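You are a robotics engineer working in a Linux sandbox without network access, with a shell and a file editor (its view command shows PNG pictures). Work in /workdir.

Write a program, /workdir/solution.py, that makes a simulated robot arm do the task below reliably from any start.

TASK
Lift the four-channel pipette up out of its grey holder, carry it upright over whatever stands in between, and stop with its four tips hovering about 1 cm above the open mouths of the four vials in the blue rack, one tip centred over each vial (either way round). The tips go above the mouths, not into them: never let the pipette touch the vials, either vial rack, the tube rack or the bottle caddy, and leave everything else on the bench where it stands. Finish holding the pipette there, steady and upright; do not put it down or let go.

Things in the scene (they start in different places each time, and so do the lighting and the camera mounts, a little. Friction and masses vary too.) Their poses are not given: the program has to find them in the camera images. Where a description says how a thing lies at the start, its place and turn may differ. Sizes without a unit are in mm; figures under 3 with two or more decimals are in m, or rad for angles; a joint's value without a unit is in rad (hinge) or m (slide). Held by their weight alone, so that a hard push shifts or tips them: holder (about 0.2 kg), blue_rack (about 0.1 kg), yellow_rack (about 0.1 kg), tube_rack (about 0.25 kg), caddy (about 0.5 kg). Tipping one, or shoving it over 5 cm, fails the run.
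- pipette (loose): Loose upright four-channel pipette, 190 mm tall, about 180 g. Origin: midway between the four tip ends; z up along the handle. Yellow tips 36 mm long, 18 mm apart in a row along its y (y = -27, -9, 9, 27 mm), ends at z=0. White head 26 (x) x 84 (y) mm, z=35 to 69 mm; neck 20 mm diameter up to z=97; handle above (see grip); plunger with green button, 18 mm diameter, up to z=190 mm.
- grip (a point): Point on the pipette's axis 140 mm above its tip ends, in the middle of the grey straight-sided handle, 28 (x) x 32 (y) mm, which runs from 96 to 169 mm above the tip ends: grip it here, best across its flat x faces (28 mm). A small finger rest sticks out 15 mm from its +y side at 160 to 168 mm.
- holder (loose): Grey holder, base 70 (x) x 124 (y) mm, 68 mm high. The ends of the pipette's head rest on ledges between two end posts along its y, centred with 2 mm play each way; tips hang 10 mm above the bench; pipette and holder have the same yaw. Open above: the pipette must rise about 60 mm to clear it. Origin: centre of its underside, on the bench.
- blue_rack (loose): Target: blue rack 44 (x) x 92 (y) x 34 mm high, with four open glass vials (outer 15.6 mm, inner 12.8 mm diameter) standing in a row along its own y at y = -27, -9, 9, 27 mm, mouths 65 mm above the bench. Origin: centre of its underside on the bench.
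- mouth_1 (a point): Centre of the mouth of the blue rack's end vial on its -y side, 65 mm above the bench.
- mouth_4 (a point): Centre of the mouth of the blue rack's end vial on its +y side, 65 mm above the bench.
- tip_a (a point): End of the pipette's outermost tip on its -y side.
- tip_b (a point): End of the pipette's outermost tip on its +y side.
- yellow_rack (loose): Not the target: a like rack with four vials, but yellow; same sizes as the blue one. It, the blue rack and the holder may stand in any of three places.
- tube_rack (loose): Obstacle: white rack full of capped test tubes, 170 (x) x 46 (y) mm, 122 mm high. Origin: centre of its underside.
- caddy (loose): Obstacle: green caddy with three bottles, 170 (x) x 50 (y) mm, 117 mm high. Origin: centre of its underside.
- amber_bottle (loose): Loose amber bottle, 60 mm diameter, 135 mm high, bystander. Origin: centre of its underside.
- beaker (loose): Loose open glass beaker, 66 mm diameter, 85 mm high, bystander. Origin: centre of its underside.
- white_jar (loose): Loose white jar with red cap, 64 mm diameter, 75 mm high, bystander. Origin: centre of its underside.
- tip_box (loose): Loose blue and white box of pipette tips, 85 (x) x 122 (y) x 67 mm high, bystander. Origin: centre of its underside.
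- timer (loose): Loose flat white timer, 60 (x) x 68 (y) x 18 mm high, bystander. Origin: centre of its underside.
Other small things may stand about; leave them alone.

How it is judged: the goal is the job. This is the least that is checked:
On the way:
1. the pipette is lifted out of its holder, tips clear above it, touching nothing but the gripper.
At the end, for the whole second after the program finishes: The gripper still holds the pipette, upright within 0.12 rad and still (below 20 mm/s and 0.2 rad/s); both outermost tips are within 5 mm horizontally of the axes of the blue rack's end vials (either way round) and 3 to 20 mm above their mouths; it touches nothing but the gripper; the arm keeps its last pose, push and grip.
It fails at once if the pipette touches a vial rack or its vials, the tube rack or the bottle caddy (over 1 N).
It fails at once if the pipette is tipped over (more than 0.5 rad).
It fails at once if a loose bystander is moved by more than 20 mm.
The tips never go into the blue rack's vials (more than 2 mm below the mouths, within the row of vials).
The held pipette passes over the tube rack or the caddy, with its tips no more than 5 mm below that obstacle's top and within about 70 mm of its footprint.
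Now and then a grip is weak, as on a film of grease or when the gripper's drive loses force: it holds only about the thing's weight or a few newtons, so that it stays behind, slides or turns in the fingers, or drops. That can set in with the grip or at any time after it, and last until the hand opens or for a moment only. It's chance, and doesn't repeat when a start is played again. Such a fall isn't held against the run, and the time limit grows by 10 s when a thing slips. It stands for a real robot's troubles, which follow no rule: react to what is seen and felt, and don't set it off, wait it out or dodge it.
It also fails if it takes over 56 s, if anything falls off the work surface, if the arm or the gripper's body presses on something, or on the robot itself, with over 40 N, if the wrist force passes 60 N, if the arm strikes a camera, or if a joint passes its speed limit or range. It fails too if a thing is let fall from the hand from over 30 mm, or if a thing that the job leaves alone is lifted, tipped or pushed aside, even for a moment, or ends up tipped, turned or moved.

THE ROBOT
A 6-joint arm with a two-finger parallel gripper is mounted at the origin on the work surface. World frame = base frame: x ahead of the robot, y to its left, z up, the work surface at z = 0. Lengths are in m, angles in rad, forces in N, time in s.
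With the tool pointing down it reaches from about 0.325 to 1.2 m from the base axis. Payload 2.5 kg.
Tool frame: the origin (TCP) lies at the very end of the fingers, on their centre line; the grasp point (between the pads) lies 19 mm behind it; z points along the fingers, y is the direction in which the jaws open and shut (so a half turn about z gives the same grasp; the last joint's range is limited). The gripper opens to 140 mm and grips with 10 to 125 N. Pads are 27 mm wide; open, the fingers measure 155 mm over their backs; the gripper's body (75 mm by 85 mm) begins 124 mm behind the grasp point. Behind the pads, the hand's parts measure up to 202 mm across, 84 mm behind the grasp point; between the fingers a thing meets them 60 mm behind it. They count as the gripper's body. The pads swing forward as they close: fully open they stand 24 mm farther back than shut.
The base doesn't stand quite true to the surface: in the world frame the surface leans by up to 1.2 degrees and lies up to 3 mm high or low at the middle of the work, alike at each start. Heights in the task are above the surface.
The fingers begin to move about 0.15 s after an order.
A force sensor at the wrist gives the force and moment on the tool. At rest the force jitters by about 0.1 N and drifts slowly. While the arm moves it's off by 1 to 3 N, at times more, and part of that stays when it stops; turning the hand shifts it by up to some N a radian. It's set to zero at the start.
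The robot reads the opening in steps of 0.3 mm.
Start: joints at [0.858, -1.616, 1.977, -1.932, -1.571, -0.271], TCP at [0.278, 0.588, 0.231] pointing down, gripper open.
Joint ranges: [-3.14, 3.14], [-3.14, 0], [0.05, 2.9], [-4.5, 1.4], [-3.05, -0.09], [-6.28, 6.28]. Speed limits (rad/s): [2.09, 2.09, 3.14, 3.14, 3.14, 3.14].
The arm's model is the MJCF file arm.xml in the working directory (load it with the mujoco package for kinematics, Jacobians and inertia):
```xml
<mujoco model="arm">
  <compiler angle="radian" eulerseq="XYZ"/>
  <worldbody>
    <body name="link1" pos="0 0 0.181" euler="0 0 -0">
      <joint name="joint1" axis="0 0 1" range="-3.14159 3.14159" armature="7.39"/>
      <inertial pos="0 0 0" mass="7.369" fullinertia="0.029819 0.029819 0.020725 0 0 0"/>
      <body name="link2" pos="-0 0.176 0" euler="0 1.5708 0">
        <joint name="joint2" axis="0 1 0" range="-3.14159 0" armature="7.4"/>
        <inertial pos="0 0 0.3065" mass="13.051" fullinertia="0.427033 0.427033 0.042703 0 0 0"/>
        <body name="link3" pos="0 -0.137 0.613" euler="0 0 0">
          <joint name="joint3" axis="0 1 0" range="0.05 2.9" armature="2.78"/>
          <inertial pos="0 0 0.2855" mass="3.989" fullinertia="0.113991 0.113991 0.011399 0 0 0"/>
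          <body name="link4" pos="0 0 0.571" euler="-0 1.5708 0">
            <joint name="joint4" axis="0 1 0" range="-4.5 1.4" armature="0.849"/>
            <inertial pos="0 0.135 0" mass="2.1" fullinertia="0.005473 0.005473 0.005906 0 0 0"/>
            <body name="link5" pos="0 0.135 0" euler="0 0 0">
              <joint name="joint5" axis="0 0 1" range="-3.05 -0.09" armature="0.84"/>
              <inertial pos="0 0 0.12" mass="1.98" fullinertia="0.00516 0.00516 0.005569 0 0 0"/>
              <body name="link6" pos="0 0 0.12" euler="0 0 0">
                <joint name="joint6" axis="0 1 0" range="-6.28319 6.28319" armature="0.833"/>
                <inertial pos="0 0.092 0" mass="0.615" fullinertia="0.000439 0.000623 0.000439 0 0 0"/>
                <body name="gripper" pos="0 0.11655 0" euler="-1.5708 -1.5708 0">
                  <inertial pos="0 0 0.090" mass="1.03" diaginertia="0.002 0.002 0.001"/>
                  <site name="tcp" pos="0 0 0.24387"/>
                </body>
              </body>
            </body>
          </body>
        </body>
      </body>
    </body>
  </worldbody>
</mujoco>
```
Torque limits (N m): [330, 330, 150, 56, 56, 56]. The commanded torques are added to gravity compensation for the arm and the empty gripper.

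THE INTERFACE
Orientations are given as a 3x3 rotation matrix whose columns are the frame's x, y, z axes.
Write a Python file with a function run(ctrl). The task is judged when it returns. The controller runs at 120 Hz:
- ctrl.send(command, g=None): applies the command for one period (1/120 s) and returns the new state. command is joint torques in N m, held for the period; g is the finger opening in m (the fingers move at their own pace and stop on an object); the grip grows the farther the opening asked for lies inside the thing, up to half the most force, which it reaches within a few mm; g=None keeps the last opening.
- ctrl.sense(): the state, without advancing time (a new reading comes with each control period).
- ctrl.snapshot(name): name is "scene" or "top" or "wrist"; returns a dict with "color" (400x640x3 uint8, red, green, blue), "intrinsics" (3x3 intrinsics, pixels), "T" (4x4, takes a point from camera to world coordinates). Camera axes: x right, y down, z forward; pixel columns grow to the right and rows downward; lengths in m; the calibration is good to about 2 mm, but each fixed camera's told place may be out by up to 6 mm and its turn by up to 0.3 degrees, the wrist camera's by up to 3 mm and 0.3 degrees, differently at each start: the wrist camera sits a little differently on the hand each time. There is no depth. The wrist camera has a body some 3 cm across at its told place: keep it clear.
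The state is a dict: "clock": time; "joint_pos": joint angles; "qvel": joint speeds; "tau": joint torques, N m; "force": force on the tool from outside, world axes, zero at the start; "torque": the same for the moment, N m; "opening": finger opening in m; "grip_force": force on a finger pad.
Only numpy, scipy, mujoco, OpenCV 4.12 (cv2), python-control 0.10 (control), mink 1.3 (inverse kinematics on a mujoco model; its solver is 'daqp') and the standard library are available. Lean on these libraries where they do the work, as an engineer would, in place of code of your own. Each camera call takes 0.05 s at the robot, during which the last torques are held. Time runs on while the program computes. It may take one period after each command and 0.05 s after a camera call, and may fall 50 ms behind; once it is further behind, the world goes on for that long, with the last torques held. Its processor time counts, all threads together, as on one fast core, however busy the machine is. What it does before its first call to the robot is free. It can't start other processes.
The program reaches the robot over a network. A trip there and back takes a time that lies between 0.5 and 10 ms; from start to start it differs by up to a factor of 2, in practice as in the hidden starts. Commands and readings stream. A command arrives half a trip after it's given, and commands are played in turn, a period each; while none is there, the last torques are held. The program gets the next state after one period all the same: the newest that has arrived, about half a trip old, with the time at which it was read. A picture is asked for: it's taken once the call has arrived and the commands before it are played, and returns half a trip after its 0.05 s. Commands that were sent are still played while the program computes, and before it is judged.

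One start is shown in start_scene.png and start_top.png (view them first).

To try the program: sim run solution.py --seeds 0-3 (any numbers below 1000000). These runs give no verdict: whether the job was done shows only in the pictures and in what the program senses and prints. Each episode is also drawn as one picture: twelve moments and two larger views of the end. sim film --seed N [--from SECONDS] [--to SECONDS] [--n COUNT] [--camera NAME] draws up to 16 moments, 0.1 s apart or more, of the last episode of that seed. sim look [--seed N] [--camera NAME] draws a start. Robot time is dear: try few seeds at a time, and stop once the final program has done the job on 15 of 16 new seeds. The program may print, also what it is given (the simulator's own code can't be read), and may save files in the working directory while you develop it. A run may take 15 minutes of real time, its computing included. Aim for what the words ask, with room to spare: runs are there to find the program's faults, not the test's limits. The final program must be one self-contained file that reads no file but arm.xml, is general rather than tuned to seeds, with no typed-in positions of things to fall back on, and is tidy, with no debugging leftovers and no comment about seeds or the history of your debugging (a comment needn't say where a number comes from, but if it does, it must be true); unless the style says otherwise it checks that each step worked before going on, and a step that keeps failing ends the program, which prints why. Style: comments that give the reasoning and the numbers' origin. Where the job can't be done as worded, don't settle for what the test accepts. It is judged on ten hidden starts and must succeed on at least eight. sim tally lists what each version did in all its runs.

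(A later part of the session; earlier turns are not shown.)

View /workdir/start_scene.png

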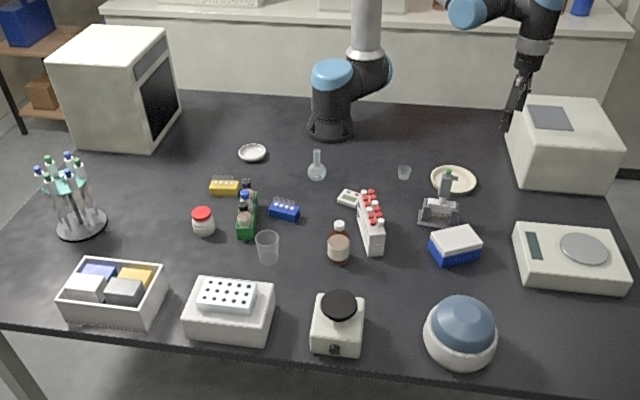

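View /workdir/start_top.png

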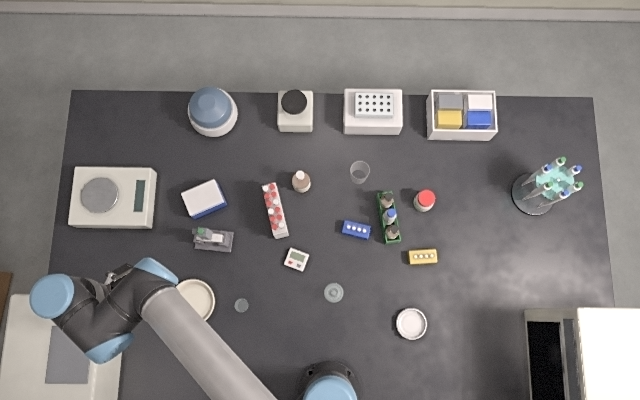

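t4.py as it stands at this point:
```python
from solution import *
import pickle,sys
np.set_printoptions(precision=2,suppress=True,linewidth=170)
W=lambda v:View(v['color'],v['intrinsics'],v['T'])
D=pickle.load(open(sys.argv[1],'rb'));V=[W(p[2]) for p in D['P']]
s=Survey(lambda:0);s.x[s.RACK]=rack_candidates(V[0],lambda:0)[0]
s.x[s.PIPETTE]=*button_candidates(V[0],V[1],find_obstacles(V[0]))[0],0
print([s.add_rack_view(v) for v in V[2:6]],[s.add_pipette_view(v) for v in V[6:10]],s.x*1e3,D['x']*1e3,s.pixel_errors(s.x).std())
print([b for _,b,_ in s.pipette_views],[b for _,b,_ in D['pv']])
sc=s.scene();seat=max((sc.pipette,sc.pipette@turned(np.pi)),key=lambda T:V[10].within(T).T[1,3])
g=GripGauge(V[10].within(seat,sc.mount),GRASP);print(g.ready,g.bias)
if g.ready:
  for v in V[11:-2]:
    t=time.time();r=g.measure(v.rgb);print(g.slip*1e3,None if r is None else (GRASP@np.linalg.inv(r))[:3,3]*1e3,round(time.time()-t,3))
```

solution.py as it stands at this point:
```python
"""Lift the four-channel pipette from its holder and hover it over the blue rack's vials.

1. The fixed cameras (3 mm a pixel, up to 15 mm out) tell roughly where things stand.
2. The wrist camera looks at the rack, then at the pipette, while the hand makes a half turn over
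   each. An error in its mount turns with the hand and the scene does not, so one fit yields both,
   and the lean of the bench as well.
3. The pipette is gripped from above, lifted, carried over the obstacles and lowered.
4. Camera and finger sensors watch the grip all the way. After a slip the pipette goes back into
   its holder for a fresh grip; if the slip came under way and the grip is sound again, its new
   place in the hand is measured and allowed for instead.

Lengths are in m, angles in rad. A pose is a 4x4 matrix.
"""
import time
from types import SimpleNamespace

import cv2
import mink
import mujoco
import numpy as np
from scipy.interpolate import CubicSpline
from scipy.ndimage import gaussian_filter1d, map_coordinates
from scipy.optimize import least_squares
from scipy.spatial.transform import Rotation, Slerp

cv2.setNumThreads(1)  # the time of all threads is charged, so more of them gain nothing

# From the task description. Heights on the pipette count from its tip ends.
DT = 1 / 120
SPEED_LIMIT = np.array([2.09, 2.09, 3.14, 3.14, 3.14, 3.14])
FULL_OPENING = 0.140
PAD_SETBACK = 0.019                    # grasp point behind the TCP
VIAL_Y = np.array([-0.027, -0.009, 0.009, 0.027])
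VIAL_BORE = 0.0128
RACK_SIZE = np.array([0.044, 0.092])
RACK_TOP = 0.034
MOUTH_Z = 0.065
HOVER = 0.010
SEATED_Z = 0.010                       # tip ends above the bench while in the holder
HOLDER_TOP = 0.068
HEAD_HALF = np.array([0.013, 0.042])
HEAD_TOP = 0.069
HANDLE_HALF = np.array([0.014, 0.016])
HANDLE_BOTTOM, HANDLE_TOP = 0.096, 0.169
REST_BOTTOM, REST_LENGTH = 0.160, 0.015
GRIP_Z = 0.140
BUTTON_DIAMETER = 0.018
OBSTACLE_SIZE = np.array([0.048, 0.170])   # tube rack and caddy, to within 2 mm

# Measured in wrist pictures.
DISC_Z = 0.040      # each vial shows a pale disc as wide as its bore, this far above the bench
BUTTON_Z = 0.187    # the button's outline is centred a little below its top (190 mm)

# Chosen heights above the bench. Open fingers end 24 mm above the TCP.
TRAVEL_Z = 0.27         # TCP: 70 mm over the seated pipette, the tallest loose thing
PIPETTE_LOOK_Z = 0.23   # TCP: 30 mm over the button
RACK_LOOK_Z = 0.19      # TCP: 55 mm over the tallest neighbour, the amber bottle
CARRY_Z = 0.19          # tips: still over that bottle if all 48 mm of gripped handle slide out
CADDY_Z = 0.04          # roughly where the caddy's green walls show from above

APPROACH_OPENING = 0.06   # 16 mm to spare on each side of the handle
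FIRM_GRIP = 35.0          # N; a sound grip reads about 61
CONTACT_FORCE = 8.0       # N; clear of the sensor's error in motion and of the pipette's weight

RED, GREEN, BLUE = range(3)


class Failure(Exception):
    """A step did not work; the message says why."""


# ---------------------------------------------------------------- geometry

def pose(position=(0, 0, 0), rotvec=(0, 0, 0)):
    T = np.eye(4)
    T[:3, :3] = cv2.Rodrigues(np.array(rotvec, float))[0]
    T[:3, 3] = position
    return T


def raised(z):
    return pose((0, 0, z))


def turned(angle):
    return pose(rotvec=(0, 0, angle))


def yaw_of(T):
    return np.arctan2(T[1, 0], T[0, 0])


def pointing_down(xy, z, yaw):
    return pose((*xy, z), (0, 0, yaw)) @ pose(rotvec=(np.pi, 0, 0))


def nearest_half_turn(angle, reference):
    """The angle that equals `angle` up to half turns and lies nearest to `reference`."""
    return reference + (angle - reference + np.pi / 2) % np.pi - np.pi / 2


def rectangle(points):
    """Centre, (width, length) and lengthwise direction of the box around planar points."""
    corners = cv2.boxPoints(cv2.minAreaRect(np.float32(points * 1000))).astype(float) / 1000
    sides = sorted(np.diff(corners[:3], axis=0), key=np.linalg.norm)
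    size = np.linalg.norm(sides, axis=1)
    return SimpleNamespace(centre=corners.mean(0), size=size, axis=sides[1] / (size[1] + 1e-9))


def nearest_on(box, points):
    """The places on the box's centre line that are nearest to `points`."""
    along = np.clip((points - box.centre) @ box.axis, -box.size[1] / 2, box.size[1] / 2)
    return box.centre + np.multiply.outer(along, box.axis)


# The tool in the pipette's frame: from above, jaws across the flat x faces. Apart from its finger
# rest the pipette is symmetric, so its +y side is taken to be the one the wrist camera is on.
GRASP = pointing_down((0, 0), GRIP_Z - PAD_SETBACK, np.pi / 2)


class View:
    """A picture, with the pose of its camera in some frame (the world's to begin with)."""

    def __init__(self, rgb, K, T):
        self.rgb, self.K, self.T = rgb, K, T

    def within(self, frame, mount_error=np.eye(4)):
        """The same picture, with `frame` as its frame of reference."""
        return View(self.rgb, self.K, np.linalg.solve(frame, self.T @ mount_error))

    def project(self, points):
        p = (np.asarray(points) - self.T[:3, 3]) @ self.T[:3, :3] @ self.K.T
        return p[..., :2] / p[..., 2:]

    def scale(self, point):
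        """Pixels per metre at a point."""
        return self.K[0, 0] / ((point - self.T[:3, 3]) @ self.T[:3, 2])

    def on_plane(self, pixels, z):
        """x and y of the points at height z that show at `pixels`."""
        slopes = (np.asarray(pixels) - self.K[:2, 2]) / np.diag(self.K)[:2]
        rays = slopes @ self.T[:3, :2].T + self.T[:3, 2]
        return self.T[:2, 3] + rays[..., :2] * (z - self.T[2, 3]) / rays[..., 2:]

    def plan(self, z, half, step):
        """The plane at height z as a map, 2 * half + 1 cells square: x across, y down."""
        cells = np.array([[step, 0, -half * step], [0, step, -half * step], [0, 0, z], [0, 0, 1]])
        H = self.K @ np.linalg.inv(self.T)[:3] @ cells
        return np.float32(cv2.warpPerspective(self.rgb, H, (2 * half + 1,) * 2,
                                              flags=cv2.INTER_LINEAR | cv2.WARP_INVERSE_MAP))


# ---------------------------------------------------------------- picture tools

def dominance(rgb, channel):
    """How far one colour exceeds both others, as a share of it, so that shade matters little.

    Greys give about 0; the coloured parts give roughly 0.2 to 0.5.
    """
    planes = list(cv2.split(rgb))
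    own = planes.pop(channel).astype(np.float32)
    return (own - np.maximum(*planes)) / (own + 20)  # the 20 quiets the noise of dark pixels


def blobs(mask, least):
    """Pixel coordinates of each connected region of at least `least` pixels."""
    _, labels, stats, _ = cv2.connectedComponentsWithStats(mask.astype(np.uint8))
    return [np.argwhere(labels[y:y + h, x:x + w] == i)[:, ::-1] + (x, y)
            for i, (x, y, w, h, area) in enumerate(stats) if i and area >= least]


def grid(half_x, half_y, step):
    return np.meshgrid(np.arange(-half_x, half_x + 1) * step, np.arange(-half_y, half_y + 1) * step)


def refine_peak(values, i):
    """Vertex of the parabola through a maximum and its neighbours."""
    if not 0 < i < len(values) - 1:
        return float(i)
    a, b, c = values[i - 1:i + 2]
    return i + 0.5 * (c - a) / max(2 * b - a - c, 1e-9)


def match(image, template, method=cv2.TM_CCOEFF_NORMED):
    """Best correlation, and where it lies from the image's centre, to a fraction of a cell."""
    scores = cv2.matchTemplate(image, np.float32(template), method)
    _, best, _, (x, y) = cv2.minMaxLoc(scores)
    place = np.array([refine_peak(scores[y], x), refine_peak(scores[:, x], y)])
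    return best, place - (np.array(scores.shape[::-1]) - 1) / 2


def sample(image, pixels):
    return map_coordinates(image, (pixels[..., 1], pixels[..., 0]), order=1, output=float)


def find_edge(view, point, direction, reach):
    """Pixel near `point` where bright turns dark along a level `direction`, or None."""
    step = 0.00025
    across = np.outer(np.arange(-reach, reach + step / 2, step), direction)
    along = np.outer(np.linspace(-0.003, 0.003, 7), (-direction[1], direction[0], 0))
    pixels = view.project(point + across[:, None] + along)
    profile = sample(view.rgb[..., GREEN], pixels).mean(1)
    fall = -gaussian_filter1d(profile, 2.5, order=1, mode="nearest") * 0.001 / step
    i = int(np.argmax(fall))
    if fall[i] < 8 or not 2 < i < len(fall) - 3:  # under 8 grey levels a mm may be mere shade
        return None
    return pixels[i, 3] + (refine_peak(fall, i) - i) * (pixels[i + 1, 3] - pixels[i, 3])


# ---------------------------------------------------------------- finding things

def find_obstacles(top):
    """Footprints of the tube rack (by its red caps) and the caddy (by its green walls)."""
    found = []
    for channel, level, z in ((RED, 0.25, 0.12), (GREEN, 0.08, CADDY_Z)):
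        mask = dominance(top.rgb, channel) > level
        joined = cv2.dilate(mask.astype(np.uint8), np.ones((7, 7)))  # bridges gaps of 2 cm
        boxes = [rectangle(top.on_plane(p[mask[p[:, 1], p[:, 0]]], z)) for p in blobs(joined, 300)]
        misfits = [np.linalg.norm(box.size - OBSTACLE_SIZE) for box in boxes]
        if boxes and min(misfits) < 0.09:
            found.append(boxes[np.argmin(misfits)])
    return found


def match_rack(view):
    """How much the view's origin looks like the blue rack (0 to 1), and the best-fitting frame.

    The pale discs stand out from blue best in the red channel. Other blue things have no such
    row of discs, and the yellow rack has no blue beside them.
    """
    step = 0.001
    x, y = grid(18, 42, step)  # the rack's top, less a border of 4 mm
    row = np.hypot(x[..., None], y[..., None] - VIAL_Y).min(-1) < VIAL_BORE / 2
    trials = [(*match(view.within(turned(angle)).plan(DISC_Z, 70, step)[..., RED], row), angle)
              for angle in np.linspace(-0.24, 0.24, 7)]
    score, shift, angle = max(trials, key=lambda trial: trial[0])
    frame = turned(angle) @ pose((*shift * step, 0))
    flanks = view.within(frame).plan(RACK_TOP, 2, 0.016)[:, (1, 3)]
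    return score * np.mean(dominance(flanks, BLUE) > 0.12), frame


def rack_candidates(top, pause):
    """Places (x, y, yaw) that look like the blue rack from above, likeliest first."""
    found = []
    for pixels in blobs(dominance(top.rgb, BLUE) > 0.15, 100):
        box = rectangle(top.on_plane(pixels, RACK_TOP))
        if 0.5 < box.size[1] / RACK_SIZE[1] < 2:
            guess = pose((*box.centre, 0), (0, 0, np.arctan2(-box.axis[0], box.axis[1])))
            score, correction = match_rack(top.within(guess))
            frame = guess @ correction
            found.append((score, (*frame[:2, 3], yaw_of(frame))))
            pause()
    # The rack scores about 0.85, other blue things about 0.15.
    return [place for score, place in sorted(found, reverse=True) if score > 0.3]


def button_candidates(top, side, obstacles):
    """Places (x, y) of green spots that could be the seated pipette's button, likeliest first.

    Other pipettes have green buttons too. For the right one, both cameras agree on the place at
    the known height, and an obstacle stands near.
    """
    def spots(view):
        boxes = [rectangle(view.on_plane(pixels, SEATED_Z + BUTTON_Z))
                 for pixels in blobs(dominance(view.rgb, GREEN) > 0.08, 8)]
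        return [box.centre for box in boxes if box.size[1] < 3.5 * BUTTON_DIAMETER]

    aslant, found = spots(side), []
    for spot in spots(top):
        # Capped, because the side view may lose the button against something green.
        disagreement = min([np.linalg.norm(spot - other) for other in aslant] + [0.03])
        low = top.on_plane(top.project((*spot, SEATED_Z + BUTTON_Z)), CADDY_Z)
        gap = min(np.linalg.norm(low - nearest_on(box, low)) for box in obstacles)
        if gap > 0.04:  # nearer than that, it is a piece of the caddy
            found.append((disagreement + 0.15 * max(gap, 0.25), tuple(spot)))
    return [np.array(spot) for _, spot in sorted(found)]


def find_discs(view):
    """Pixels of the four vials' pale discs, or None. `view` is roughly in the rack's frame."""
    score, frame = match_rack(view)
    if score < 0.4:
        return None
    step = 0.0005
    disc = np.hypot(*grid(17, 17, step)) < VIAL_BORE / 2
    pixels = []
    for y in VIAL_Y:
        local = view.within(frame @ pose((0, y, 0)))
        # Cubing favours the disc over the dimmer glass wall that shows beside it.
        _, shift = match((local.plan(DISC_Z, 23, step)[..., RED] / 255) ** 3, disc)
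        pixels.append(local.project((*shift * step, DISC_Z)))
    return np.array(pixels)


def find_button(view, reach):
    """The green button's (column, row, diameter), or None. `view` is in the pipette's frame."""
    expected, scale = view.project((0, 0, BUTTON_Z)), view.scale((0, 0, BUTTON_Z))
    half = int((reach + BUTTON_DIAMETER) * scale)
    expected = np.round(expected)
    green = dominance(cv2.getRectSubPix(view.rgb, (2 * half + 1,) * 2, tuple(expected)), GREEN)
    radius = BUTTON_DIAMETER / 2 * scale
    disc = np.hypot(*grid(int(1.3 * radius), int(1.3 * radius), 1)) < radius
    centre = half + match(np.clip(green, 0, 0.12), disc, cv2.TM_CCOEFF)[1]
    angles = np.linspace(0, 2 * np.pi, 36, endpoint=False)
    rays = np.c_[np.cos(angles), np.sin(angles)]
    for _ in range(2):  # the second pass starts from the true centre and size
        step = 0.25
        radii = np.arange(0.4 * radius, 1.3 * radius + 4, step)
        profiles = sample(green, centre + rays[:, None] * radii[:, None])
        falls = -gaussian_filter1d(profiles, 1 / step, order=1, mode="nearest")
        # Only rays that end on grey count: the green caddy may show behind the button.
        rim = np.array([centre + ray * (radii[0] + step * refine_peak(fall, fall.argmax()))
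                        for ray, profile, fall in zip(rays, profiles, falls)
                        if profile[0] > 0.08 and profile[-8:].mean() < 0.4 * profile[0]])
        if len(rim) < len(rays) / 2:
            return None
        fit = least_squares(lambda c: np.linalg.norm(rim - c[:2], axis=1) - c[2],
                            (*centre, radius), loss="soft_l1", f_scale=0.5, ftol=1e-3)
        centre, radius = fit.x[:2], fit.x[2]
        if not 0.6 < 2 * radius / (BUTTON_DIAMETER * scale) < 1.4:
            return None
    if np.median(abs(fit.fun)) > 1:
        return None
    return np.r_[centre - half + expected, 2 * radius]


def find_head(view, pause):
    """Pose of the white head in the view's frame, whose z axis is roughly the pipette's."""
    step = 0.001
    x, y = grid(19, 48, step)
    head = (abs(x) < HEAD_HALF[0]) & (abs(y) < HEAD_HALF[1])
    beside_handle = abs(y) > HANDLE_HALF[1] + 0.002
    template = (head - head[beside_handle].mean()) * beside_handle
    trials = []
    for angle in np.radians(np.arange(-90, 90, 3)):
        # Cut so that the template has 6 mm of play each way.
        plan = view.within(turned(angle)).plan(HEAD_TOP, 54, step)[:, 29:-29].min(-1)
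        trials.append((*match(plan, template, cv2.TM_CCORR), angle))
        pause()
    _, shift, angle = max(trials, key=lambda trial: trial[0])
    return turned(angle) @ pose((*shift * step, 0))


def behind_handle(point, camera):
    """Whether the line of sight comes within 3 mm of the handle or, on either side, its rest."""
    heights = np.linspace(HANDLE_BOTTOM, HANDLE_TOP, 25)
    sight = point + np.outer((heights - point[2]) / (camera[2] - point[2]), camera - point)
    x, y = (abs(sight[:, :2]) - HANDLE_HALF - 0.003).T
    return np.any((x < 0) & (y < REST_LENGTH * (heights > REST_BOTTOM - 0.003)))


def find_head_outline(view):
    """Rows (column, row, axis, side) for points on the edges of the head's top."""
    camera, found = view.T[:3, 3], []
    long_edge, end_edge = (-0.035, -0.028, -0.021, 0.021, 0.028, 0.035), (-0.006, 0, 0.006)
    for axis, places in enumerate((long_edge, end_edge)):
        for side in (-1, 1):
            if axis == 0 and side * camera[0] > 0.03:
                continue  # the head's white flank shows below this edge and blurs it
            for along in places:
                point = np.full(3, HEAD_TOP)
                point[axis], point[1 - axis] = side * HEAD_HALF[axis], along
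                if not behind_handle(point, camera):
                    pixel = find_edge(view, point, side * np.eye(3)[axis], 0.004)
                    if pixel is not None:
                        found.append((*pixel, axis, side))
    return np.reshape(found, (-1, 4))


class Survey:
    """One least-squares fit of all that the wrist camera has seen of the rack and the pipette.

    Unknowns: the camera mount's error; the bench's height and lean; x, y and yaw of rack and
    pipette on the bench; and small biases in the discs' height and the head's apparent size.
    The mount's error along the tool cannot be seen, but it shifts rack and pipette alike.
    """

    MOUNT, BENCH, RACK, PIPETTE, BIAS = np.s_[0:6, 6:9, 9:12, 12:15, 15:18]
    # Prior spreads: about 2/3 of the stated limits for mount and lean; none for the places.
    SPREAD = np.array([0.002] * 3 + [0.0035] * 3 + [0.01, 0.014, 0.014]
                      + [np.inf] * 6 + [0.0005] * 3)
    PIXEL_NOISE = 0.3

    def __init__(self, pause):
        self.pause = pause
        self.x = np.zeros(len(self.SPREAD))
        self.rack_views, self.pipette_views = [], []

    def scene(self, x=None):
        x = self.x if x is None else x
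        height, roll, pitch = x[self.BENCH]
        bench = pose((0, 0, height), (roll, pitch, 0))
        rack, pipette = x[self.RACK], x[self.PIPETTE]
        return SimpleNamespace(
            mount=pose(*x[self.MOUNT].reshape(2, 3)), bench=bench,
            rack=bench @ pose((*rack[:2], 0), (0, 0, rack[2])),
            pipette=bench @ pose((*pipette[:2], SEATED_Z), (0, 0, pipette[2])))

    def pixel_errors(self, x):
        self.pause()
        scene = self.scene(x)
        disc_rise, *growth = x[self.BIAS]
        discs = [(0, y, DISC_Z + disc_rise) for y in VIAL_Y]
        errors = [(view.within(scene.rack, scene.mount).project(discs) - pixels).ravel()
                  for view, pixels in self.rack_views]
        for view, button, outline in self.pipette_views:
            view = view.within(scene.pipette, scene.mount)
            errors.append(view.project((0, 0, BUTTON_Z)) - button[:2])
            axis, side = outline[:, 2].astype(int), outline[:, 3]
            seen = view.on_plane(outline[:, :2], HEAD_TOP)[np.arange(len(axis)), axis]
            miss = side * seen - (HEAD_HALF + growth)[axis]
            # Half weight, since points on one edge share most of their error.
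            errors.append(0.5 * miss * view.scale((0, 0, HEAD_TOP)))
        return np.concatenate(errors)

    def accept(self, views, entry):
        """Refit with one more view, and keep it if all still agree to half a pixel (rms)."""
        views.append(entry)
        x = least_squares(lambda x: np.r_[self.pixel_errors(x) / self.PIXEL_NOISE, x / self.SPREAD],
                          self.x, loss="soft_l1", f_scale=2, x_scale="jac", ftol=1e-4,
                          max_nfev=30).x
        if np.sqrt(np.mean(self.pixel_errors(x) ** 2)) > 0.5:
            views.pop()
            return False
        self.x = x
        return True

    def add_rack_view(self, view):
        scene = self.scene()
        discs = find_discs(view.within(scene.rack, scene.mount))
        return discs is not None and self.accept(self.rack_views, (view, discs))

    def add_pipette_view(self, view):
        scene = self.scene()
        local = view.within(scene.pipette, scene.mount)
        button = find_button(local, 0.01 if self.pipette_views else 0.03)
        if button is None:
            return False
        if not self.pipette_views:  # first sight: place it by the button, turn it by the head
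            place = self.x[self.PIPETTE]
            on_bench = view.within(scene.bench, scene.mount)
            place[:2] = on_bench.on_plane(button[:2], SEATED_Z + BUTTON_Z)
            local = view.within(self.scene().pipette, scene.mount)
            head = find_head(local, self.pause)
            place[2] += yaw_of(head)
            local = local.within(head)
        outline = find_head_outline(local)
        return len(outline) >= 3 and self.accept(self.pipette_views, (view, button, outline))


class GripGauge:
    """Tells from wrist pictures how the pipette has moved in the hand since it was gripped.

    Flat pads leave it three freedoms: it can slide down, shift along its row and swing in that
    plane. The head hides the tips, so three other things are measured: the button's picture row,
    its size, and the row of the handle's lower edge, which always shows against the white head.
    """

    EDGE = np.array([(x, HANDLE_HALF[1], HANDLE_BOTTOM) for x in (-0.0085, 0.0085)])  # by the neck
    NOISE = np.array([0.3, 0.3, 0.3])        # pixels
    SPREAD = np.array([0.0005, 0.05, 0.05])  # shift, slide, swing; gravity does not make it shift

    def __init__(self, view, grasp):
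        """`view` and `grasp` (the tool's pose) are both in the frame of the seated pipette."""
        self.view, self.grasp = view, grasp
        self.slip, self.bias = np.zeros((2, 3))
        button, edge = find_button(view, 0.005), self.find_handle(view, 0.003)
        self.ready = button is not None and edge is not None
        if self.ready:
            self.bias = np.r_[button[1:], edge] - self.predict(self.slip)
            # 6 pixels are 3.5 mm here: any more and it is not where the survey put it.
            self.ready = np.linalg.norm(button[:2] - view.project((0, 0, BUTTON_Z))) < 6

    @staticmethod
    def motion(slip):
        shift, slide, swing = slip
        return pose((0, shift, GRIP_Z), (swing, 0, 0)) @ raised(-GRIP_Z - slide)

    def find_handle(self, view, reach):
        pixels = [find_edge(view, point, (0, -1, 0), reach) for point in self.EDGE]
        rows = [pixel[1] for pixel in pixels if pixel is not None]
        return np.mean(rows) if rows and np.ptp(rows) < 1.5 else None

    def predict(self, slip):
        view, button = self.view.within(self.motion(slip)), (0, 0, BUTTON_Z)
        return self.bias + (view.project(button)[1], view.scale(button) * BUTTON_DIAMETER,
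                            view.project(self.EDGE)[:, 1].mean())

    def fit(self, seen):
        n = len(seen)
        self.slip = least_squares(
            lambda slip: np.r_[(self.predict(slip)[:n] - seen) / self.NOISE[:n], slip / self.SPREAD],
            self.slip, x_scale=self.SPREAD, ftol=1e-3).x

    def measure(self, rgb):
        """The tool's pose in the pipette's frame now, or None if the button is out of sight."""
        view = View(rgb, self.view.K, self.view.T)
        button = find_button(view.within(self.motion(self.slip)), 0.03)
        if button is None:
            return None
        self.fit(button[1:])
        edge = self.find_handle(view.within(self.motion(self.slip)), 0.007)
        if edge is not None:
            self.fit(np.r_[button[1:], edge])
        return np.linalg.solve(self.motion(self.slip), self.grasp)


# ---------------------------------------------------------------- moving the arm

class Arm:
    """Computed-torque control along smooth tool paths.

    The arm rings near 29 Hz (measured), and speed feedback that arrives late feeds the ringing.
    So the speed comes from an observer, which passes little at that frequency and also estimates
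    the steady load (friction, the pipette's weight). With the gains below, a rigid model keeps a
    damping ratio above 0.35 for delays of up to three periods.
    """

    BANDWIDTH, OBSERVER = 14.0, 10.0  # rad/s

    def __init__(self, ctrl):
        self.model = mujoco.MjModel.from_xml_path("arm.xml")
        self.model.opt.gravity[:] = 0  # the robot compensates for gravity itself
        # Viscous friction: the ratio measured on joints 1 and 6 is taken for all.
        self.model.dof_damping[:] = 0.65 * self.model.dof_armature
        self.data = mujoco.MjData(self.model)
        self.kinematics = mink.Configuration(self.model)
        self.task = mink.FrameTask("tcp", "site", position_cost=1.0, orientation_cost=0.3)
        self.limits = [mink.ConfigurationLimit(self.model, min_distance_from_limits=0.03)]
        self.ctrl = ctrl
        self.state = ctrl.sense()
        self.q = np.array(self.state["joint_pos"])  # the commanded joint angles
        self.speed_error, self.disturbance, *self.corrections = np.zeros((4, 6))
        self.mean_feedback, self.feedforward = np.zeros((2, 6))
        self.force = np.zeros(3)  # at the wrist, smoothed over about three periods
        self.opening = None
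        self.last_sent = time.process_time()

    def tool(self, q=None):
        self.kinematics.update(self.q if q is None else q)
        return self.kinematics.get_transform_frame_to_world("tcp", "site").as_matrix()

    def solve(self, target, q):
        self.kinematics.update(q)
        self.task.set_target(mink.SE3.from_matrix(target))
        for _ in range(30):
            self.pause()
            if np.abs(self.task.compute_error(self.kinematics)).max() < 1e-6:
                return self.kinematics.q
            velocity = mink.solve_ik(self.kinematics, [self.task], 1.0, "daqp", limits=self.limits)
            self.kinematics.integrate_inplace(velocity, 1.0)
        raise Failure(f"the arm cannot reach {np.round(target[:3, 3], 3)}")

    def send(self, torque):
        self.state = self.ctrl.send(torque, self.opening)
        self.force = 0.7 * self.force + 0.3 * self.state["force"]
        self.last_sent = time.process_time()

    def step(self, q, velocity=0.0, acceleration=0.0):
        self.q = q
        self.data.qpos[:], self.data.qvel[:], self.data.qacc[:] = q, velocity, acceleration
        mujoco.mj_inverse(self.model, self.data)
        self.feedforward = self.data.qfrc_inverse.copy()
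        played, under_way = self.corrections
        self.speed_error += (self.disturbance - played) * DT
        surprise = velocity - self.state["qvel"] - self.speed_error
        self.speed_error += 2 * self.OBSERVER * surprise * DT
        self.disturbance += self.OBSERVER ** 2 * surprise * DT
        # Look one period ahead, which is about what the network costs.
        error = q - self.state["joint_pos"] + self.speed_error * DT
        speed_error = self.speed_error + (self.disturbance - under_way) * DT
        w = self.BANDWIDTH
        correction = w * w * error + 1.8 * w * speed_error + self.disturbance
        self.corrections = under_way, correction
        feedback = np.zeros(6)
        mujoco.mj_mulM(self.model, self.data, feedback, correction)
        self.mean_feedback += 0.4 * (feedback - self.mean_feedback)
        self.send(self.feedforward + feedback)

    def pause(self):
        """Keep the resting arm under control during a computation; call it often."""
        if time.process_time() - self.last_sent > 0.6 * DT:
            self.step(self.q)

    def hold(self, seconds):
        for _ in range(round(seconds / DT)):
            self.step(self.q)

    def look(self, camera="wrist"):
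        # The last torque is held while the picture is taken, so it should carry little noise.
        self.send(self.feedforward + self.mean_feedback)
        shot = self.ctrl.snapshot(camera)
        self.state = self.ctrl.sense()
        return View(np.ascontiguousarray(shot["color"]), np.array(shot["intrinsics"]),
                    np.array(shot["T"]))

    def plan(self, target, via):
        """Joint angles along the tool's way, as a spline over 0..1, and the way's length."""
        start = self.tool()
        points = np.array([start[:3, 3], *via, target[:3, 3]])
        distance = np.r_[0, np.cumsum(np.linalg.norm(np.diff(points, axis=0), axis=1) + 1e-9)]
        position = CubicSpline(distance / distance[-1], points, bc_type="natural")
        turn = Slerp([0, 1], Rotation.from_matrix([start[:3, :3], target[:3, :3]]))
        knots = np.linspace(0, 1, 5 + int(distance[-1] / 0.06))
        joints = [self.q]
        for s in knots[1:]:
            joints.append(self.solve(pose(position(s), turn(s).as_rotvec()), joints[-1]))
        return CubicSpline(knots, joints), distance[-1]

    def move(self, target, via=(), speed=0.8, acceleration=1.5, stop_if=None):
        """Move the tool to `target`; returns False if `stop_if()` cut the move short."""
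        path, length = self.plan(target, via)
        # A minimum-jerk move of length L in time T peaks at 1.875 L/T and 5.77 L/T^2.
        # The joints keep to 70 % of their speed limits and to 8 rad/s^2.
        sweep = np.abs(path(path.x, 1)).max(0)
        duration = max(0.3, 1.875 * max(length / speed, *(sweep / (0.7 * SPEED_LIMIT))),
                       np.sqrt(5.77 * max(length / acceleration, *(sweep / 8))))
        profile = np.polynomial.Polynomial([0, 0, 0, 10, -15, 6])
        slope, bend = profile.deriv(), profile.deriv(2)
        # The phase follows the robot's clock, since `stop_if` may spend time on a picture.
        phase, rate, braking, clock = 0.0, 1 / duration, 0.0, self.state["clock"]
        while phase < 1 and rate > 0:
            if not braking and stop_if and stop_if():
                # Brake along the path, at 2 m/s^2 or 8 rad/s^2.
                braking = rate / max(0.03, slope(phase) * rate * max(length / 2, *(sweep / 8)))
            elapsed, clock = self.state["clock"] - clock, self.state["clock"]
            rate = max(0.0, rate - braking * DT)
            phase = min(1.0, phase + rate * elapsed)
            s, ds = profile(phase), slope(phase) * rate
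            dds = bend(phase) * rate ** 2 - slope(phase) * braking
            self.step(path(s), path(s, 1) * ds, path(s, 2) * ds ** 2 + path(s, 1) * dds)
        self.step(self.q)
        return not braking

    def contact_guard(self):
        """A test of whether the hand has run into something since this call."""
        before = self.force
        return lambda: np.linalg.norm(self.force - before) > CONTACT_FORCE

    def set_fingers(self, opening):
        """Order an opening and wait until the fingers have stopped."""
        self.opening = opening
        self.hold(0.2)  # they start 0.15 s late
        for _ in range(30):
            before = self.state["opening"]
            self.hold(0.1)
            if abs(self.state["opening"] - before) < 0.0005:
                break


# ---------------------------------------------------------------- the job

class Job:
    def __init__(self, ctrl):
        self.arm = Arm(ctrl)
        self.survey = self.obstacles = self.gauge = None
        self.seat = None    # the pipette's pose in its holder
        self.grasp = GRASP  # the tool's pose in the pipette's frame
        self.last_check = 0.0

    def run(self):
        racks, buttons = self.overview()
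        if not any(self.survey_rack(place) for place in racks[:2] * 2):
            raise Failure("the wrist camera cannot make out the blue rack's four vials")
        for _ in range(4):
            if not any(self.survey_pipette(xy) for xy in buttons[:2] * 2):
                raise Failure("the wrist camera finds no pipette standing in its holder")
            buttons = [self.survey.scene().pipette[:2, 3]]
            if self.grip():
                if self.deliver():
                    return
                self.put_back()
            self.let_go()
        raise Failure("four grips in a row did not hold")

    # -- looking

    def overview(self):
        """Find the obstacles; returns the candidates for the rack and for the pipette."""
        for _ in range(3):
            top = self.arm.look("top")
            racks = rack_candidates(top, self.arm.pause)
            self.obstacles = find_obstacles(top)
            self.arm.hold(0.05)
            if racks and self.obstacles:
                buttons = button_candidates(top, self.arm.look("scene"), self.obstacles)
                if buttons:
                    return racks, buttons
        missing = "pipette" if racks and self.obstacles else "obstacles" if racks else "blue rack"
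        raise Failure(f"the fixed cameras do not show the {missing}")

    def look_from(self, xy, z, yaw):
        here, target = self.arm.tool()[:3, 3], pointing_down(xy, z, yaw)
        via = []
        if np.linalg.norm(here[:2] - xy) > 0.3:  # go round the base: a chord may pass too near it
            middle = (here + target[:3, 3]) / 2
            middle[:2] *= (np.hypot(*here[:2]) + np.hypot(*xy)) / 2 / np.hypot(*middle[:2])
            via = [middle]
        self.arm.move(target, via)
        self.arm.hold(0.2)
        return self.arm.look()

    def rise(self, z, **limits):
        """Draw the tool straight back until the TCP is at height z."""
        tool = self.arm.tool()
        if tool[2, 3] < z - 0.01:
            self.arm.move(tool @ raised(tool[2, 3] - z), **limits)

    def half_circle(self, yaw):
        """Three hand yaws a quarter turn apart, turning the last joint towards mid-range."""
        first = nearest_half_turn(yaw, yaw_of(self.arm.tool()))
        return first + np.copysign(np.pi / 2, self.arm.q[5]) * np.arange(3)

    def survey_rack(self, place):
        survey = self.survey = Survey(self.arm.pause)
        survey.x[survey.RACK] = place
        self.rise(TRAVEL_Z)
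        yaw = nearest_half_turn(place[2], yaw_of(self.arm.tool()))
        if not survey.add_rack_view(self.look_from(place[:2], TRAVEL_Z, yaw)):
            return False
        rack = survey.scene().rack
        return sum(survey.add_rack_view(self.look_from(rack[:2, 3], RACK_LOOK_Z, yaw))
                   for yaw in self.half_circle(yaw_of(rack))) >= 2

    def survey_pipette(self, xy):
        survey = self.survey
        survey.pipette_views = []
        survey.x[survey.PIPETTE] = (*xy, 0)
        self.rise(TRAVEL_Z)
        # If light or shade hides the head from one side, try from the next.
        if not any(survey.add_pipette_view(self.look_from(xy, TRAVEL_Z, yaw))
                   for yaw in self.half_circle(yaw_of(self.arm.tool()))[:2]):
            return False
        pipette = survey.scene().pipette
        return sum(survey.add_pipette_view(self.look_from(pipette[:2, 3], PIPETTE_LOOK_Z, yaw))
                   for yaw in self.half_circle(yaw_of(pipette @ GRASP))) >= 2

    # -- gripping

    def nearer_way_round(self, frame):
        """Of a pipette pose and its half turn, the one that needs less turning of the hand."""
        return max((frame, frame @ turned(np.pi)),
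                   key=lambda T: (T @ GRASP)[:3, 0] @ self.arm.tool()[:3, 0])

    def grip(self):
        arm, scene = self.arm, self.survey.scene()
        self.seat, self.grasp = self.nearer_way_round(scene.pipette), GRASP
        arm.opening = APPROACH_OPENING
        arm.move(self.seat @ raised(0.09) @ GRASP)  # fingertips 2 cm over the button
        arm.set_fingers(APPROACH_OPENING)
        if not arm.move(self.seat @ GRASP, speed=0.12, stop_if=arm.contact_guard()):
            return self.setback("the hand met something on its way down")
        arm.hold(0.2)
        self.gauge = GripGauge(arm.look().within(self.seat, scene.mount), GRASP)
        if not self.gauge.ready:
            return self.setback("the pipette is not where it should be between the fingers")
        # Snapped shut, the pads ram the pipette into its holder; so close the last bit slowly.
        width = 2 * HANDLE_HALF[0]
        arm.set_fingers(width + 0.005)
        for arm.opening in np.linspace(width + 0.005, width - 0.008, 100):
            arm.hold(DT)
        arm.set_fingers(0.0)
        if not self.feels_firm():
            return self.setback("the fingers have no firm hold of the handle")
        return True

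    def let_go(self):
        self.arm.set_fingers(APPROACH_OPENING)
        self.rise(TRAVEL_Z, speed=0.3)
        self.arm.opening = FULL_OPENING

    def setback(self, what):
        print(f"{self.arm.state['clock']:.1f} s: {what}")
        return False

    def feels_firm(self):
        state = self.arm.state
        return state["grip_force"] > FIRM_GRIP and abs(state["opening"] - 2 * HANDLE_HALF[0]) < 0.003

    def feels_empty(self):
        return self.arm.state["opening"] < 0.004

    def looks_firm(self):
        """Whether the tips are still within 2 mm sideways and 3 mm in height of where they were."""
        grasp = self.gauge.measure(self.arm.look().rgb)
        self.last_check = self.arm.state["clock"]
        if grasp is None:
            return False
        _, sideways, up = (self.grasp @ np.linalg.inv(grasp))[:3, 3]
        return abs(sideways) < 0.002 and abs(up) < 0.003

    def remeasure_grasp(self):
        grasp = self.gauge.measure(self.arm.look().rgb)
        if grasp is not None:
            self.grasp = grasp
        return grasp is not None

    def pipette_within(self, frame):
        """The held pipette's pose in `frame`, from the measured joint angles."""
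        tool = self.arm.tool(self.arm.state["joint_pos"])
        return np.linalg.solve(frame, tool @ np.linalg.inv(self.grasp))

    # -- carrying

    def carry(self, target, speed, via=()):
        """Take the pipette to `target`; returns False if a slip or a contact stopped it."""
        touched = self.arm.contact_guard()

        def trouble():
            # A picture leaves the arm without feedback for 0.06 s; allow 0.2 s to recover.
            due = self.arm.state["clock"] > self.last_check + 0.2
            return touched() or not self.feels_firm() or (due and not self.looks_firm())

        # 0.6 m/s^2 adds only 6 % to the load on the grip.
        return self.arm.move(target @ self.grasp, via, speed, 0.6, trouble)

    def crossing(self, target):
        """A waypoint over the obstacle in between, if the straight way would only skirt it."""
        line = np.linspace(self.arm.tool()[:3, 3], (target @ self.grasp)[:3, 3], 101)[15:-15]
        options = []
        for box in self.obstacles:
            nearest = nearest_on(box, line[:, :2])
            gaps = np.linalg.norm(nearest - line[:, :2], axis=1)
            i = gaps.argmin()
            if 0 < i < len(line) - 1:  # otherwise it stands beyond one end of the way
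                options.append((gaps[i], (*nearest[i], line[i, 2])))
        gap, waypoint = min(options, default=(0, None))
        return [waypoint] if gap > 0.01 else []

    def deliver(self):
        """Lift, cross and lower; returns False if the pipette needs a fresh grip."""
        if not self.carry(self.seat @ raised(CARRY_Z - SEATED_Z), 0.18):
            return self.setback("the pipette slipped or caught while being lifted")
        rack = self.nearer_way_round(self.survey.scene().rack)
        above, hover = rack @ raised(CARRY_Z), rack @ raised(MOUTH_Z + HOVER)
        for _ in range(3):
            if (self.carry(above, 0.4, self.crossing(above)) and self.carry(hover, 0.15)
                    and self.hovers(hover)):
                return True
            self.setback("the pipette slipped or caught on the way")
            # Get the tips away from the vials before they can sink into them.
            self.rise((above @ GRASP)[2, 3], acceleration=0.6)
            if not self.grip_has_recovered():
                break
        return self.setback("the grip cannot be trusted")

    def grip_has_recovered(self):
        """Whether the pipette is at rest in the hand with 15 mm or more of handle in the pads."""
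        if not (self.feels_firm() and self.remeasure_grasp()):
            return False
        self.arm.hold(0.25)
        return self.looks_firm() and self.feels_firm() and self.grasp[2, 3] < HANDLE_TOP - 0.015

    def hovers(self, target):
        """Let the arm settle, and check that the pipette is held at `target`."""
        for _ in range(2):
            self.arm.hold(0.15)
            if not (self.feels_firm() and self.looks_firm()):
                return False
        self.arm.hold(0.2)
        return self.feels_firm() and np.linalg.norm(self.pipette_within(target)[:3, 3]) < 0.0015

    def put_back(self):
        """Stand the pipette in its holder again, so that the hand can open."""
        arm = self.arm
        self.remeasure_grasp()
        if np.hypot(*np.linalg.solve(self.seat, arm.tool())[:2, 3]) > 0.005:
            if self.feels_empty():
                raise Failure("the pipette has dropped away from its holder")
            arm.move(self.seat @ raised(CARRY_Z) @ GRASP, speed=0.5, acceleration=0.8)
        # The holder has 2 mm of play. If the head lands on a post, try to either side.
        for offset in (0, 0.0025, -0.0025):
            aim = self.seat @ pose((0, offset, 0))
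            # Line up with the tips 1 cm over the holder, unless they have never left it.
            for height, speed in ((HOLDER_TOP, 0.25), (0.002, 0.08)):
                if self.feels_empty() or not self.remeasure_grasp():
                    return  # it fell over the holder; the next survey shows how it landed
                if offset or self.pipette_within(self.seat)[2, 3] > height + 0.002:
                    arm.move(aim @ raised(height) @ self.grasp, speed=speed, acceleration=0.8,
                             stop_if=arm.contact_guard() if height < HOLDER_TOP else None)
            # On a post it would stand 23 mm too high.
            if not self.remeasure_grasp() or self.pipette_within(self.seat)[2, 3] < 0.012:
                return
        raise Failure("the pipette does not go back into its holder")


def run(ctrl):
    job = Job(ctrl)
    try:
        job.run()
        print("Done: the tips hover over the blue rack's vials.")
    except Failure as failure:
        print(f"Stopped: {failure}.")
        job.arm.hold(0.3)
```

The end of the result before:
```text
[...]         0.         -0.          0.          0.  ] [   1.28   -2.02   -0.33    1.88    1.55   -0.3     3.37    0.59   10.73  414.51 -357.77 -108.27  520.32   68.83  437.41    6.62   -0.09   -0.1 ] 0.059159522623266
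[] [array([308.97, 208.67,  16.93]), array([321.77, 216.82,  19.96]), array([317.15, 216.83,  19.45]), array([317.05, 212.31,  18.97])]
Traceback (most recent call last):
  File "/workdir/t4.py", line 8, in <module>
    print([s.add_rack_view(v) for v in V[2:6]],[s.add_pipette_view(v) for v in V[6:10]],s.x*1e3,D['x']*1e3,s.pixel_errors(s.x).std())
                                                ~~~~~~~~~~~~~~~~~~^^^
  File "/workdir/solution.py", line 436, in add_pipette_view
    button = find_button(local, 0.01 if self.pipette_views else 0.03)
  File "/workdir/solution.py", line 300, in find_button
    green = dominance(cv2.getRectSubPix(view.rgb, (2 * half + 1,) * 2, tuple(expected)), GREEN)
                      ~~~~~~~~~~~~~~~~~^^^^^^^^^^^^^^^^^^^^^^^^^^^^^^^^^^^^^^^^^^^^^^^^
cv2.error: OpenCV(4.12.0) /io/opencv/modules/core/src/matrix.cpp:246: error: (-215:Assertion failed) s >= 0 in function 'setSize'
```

```bash
cd /workdir; python - <<'E'
s=open('solution.py').read()
s=s.replace("""    # Prior spreads: about 2/3 of the stated limits for mount and lean; none for the places.
""","""    # Prior spreads: about 2/3 of the stated limits for mount and lean. The wide ones merely keep
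    # the place of a thing not yet seen from wandering.
""").replace("[np.inf] * 6","[1.0] * 6")
i=s.index("        x = least_squares(lambda x: np.r_[self.pixel");j=s.index("        if np.sqrt(np.mean(self.pixel_errors(x)")
s=s[:i]+"""        prior = np.where(self.SPREAD < 1, 0, self.x)
        x = least_squares(
            lambda x: np.r_[self.pixel_errors(x) / self.PIXEL_NOISE, (x - prior) / self.SPREAD],
            self.x, loss="soft_l1", f_scale=2, x_scale="jac", ftol=1e-4, max_nfev=30).x
"""+s[j:]
open('solution.py','w').write(s)
E
python t4.py d/r7979491922.pkl; python t4.py d/r8577158360.pkl 2>&1| head -3
```

```text
[True, True, True, True] [True, True, True, True] [   -1.79    -2.25    -0.31     1.79     3.89     1.37     5.05     5.4      8.45   696.71    24.1  -2865.22   463.7   -356.99  -777.93    -0.11     0.02     0.03] [   -1.8     -1.85    -0.25     3.2      3.83     1.17     4.69     5.28     7.79   696.75    24.11 -2864.96   463.81  -356.87  -777.39     4.93     0.       0.15] 0.07634850415118215
[array([320.66, 198.75,  16.52]), array([321.34, 215.96,  19.11]), array([321.38, 214.31,  19.18]), array([323.36, 214.48,  19.76])] [array([321.1 , 198.89,  16.89]), array([321.37, 216.02,  19.19]), array([321.32, 214.29,  19.18]), array([323.18, 214.29,  19.74])]
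True [-0.7   0.7   1.08]
[ 0.25 -0.01 -8.13] [ 0.   -0.88  0.02] 0.007
[ 0.04  0.43 -4.8 ] [ 0.   -0.63 -0.43] 0.006
[-0.07  0.65 -3.12] [-0.   -0.51 -0.65] 0.007
[ 0.26 -0.07 -7.39] [ 0.   -0.78  0.07] 0.007
[-0.06  0.5  -1.8 ] [ 0.   -0.31 -0.5 ] 0.007
[-0.24  0.85  1.81] [-0.    0.02 -0.85] 0.007
[-0.06  0.56 -1.66] [ 0.   -0.29 -0.56] 0.007
[ 0.    0.38 -1.39] [ 0.   -0.19 -0.38] 0.006
[ 0.02  0.31 -1.73] [ 0.   -0.22 -0.31] 0.006
[ 0.22 -0.11 -5.27] [ 0.   -0.51  0.12] 0.007
[ 0.06 -0.01 -0.19] [0.   0.03 0.01] 0.006
[ 0.65 -1.75 -5.48] [-0.   -0.11  1.76] 0.007
[  0.1   -5.35 -51.72] [-0.   -6.86  5.53] 0.005
[  0.09  -4.96 -46.4 ] [ 0.   -6.17  5.11] 0.005
[  0.08  -4.27 -39.47] [-0.   -5.28  4.38] 0.005
[  0.09  -4.98 -45.91] [ 0.   -6.11  5.13] 0.005
[  0.09  -4.74 -44.7 ] [-0.   -5.96  4.87] 0.005
[  0.08  -4.78 -43.63] [-0.   -5.81  4.91] 0.005
[  0.08  -4.5  -41.16] [-0.   -5.5   4.61] 0.005
[True, True, True, True] [True, True, True, True] [   1.35   -2.1    -0.33    1.73    1.35   -0.35    3.86    1.01   10.67  414.52 -357.76 -108.25  520.3    68.84  437.83    0.11   -0.09   -0.07] [   1.28   -2.02   -0.33    1.88    1.55   -0.3     3.37    0.59   10.73  414.51 -357.77 -108.27  520.32   68.83  437.41    6.62   -0.09   -0.1 ] 0.08659518952625303
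[array([308.9 , 208.84,  17.92]), array([321.66, 217.1 ,  20.77]), array([317.03, 217.03,  20.58]), array([317.15, 212.46,  19.52])] [array([308.97, 208.67,  16.93]), array([321.77, 216.82,  19.96]), array([317.15, 216.83,  19.45]), array([317.05, 212.31,  18.97])]
False [0. 0. 0.]
```

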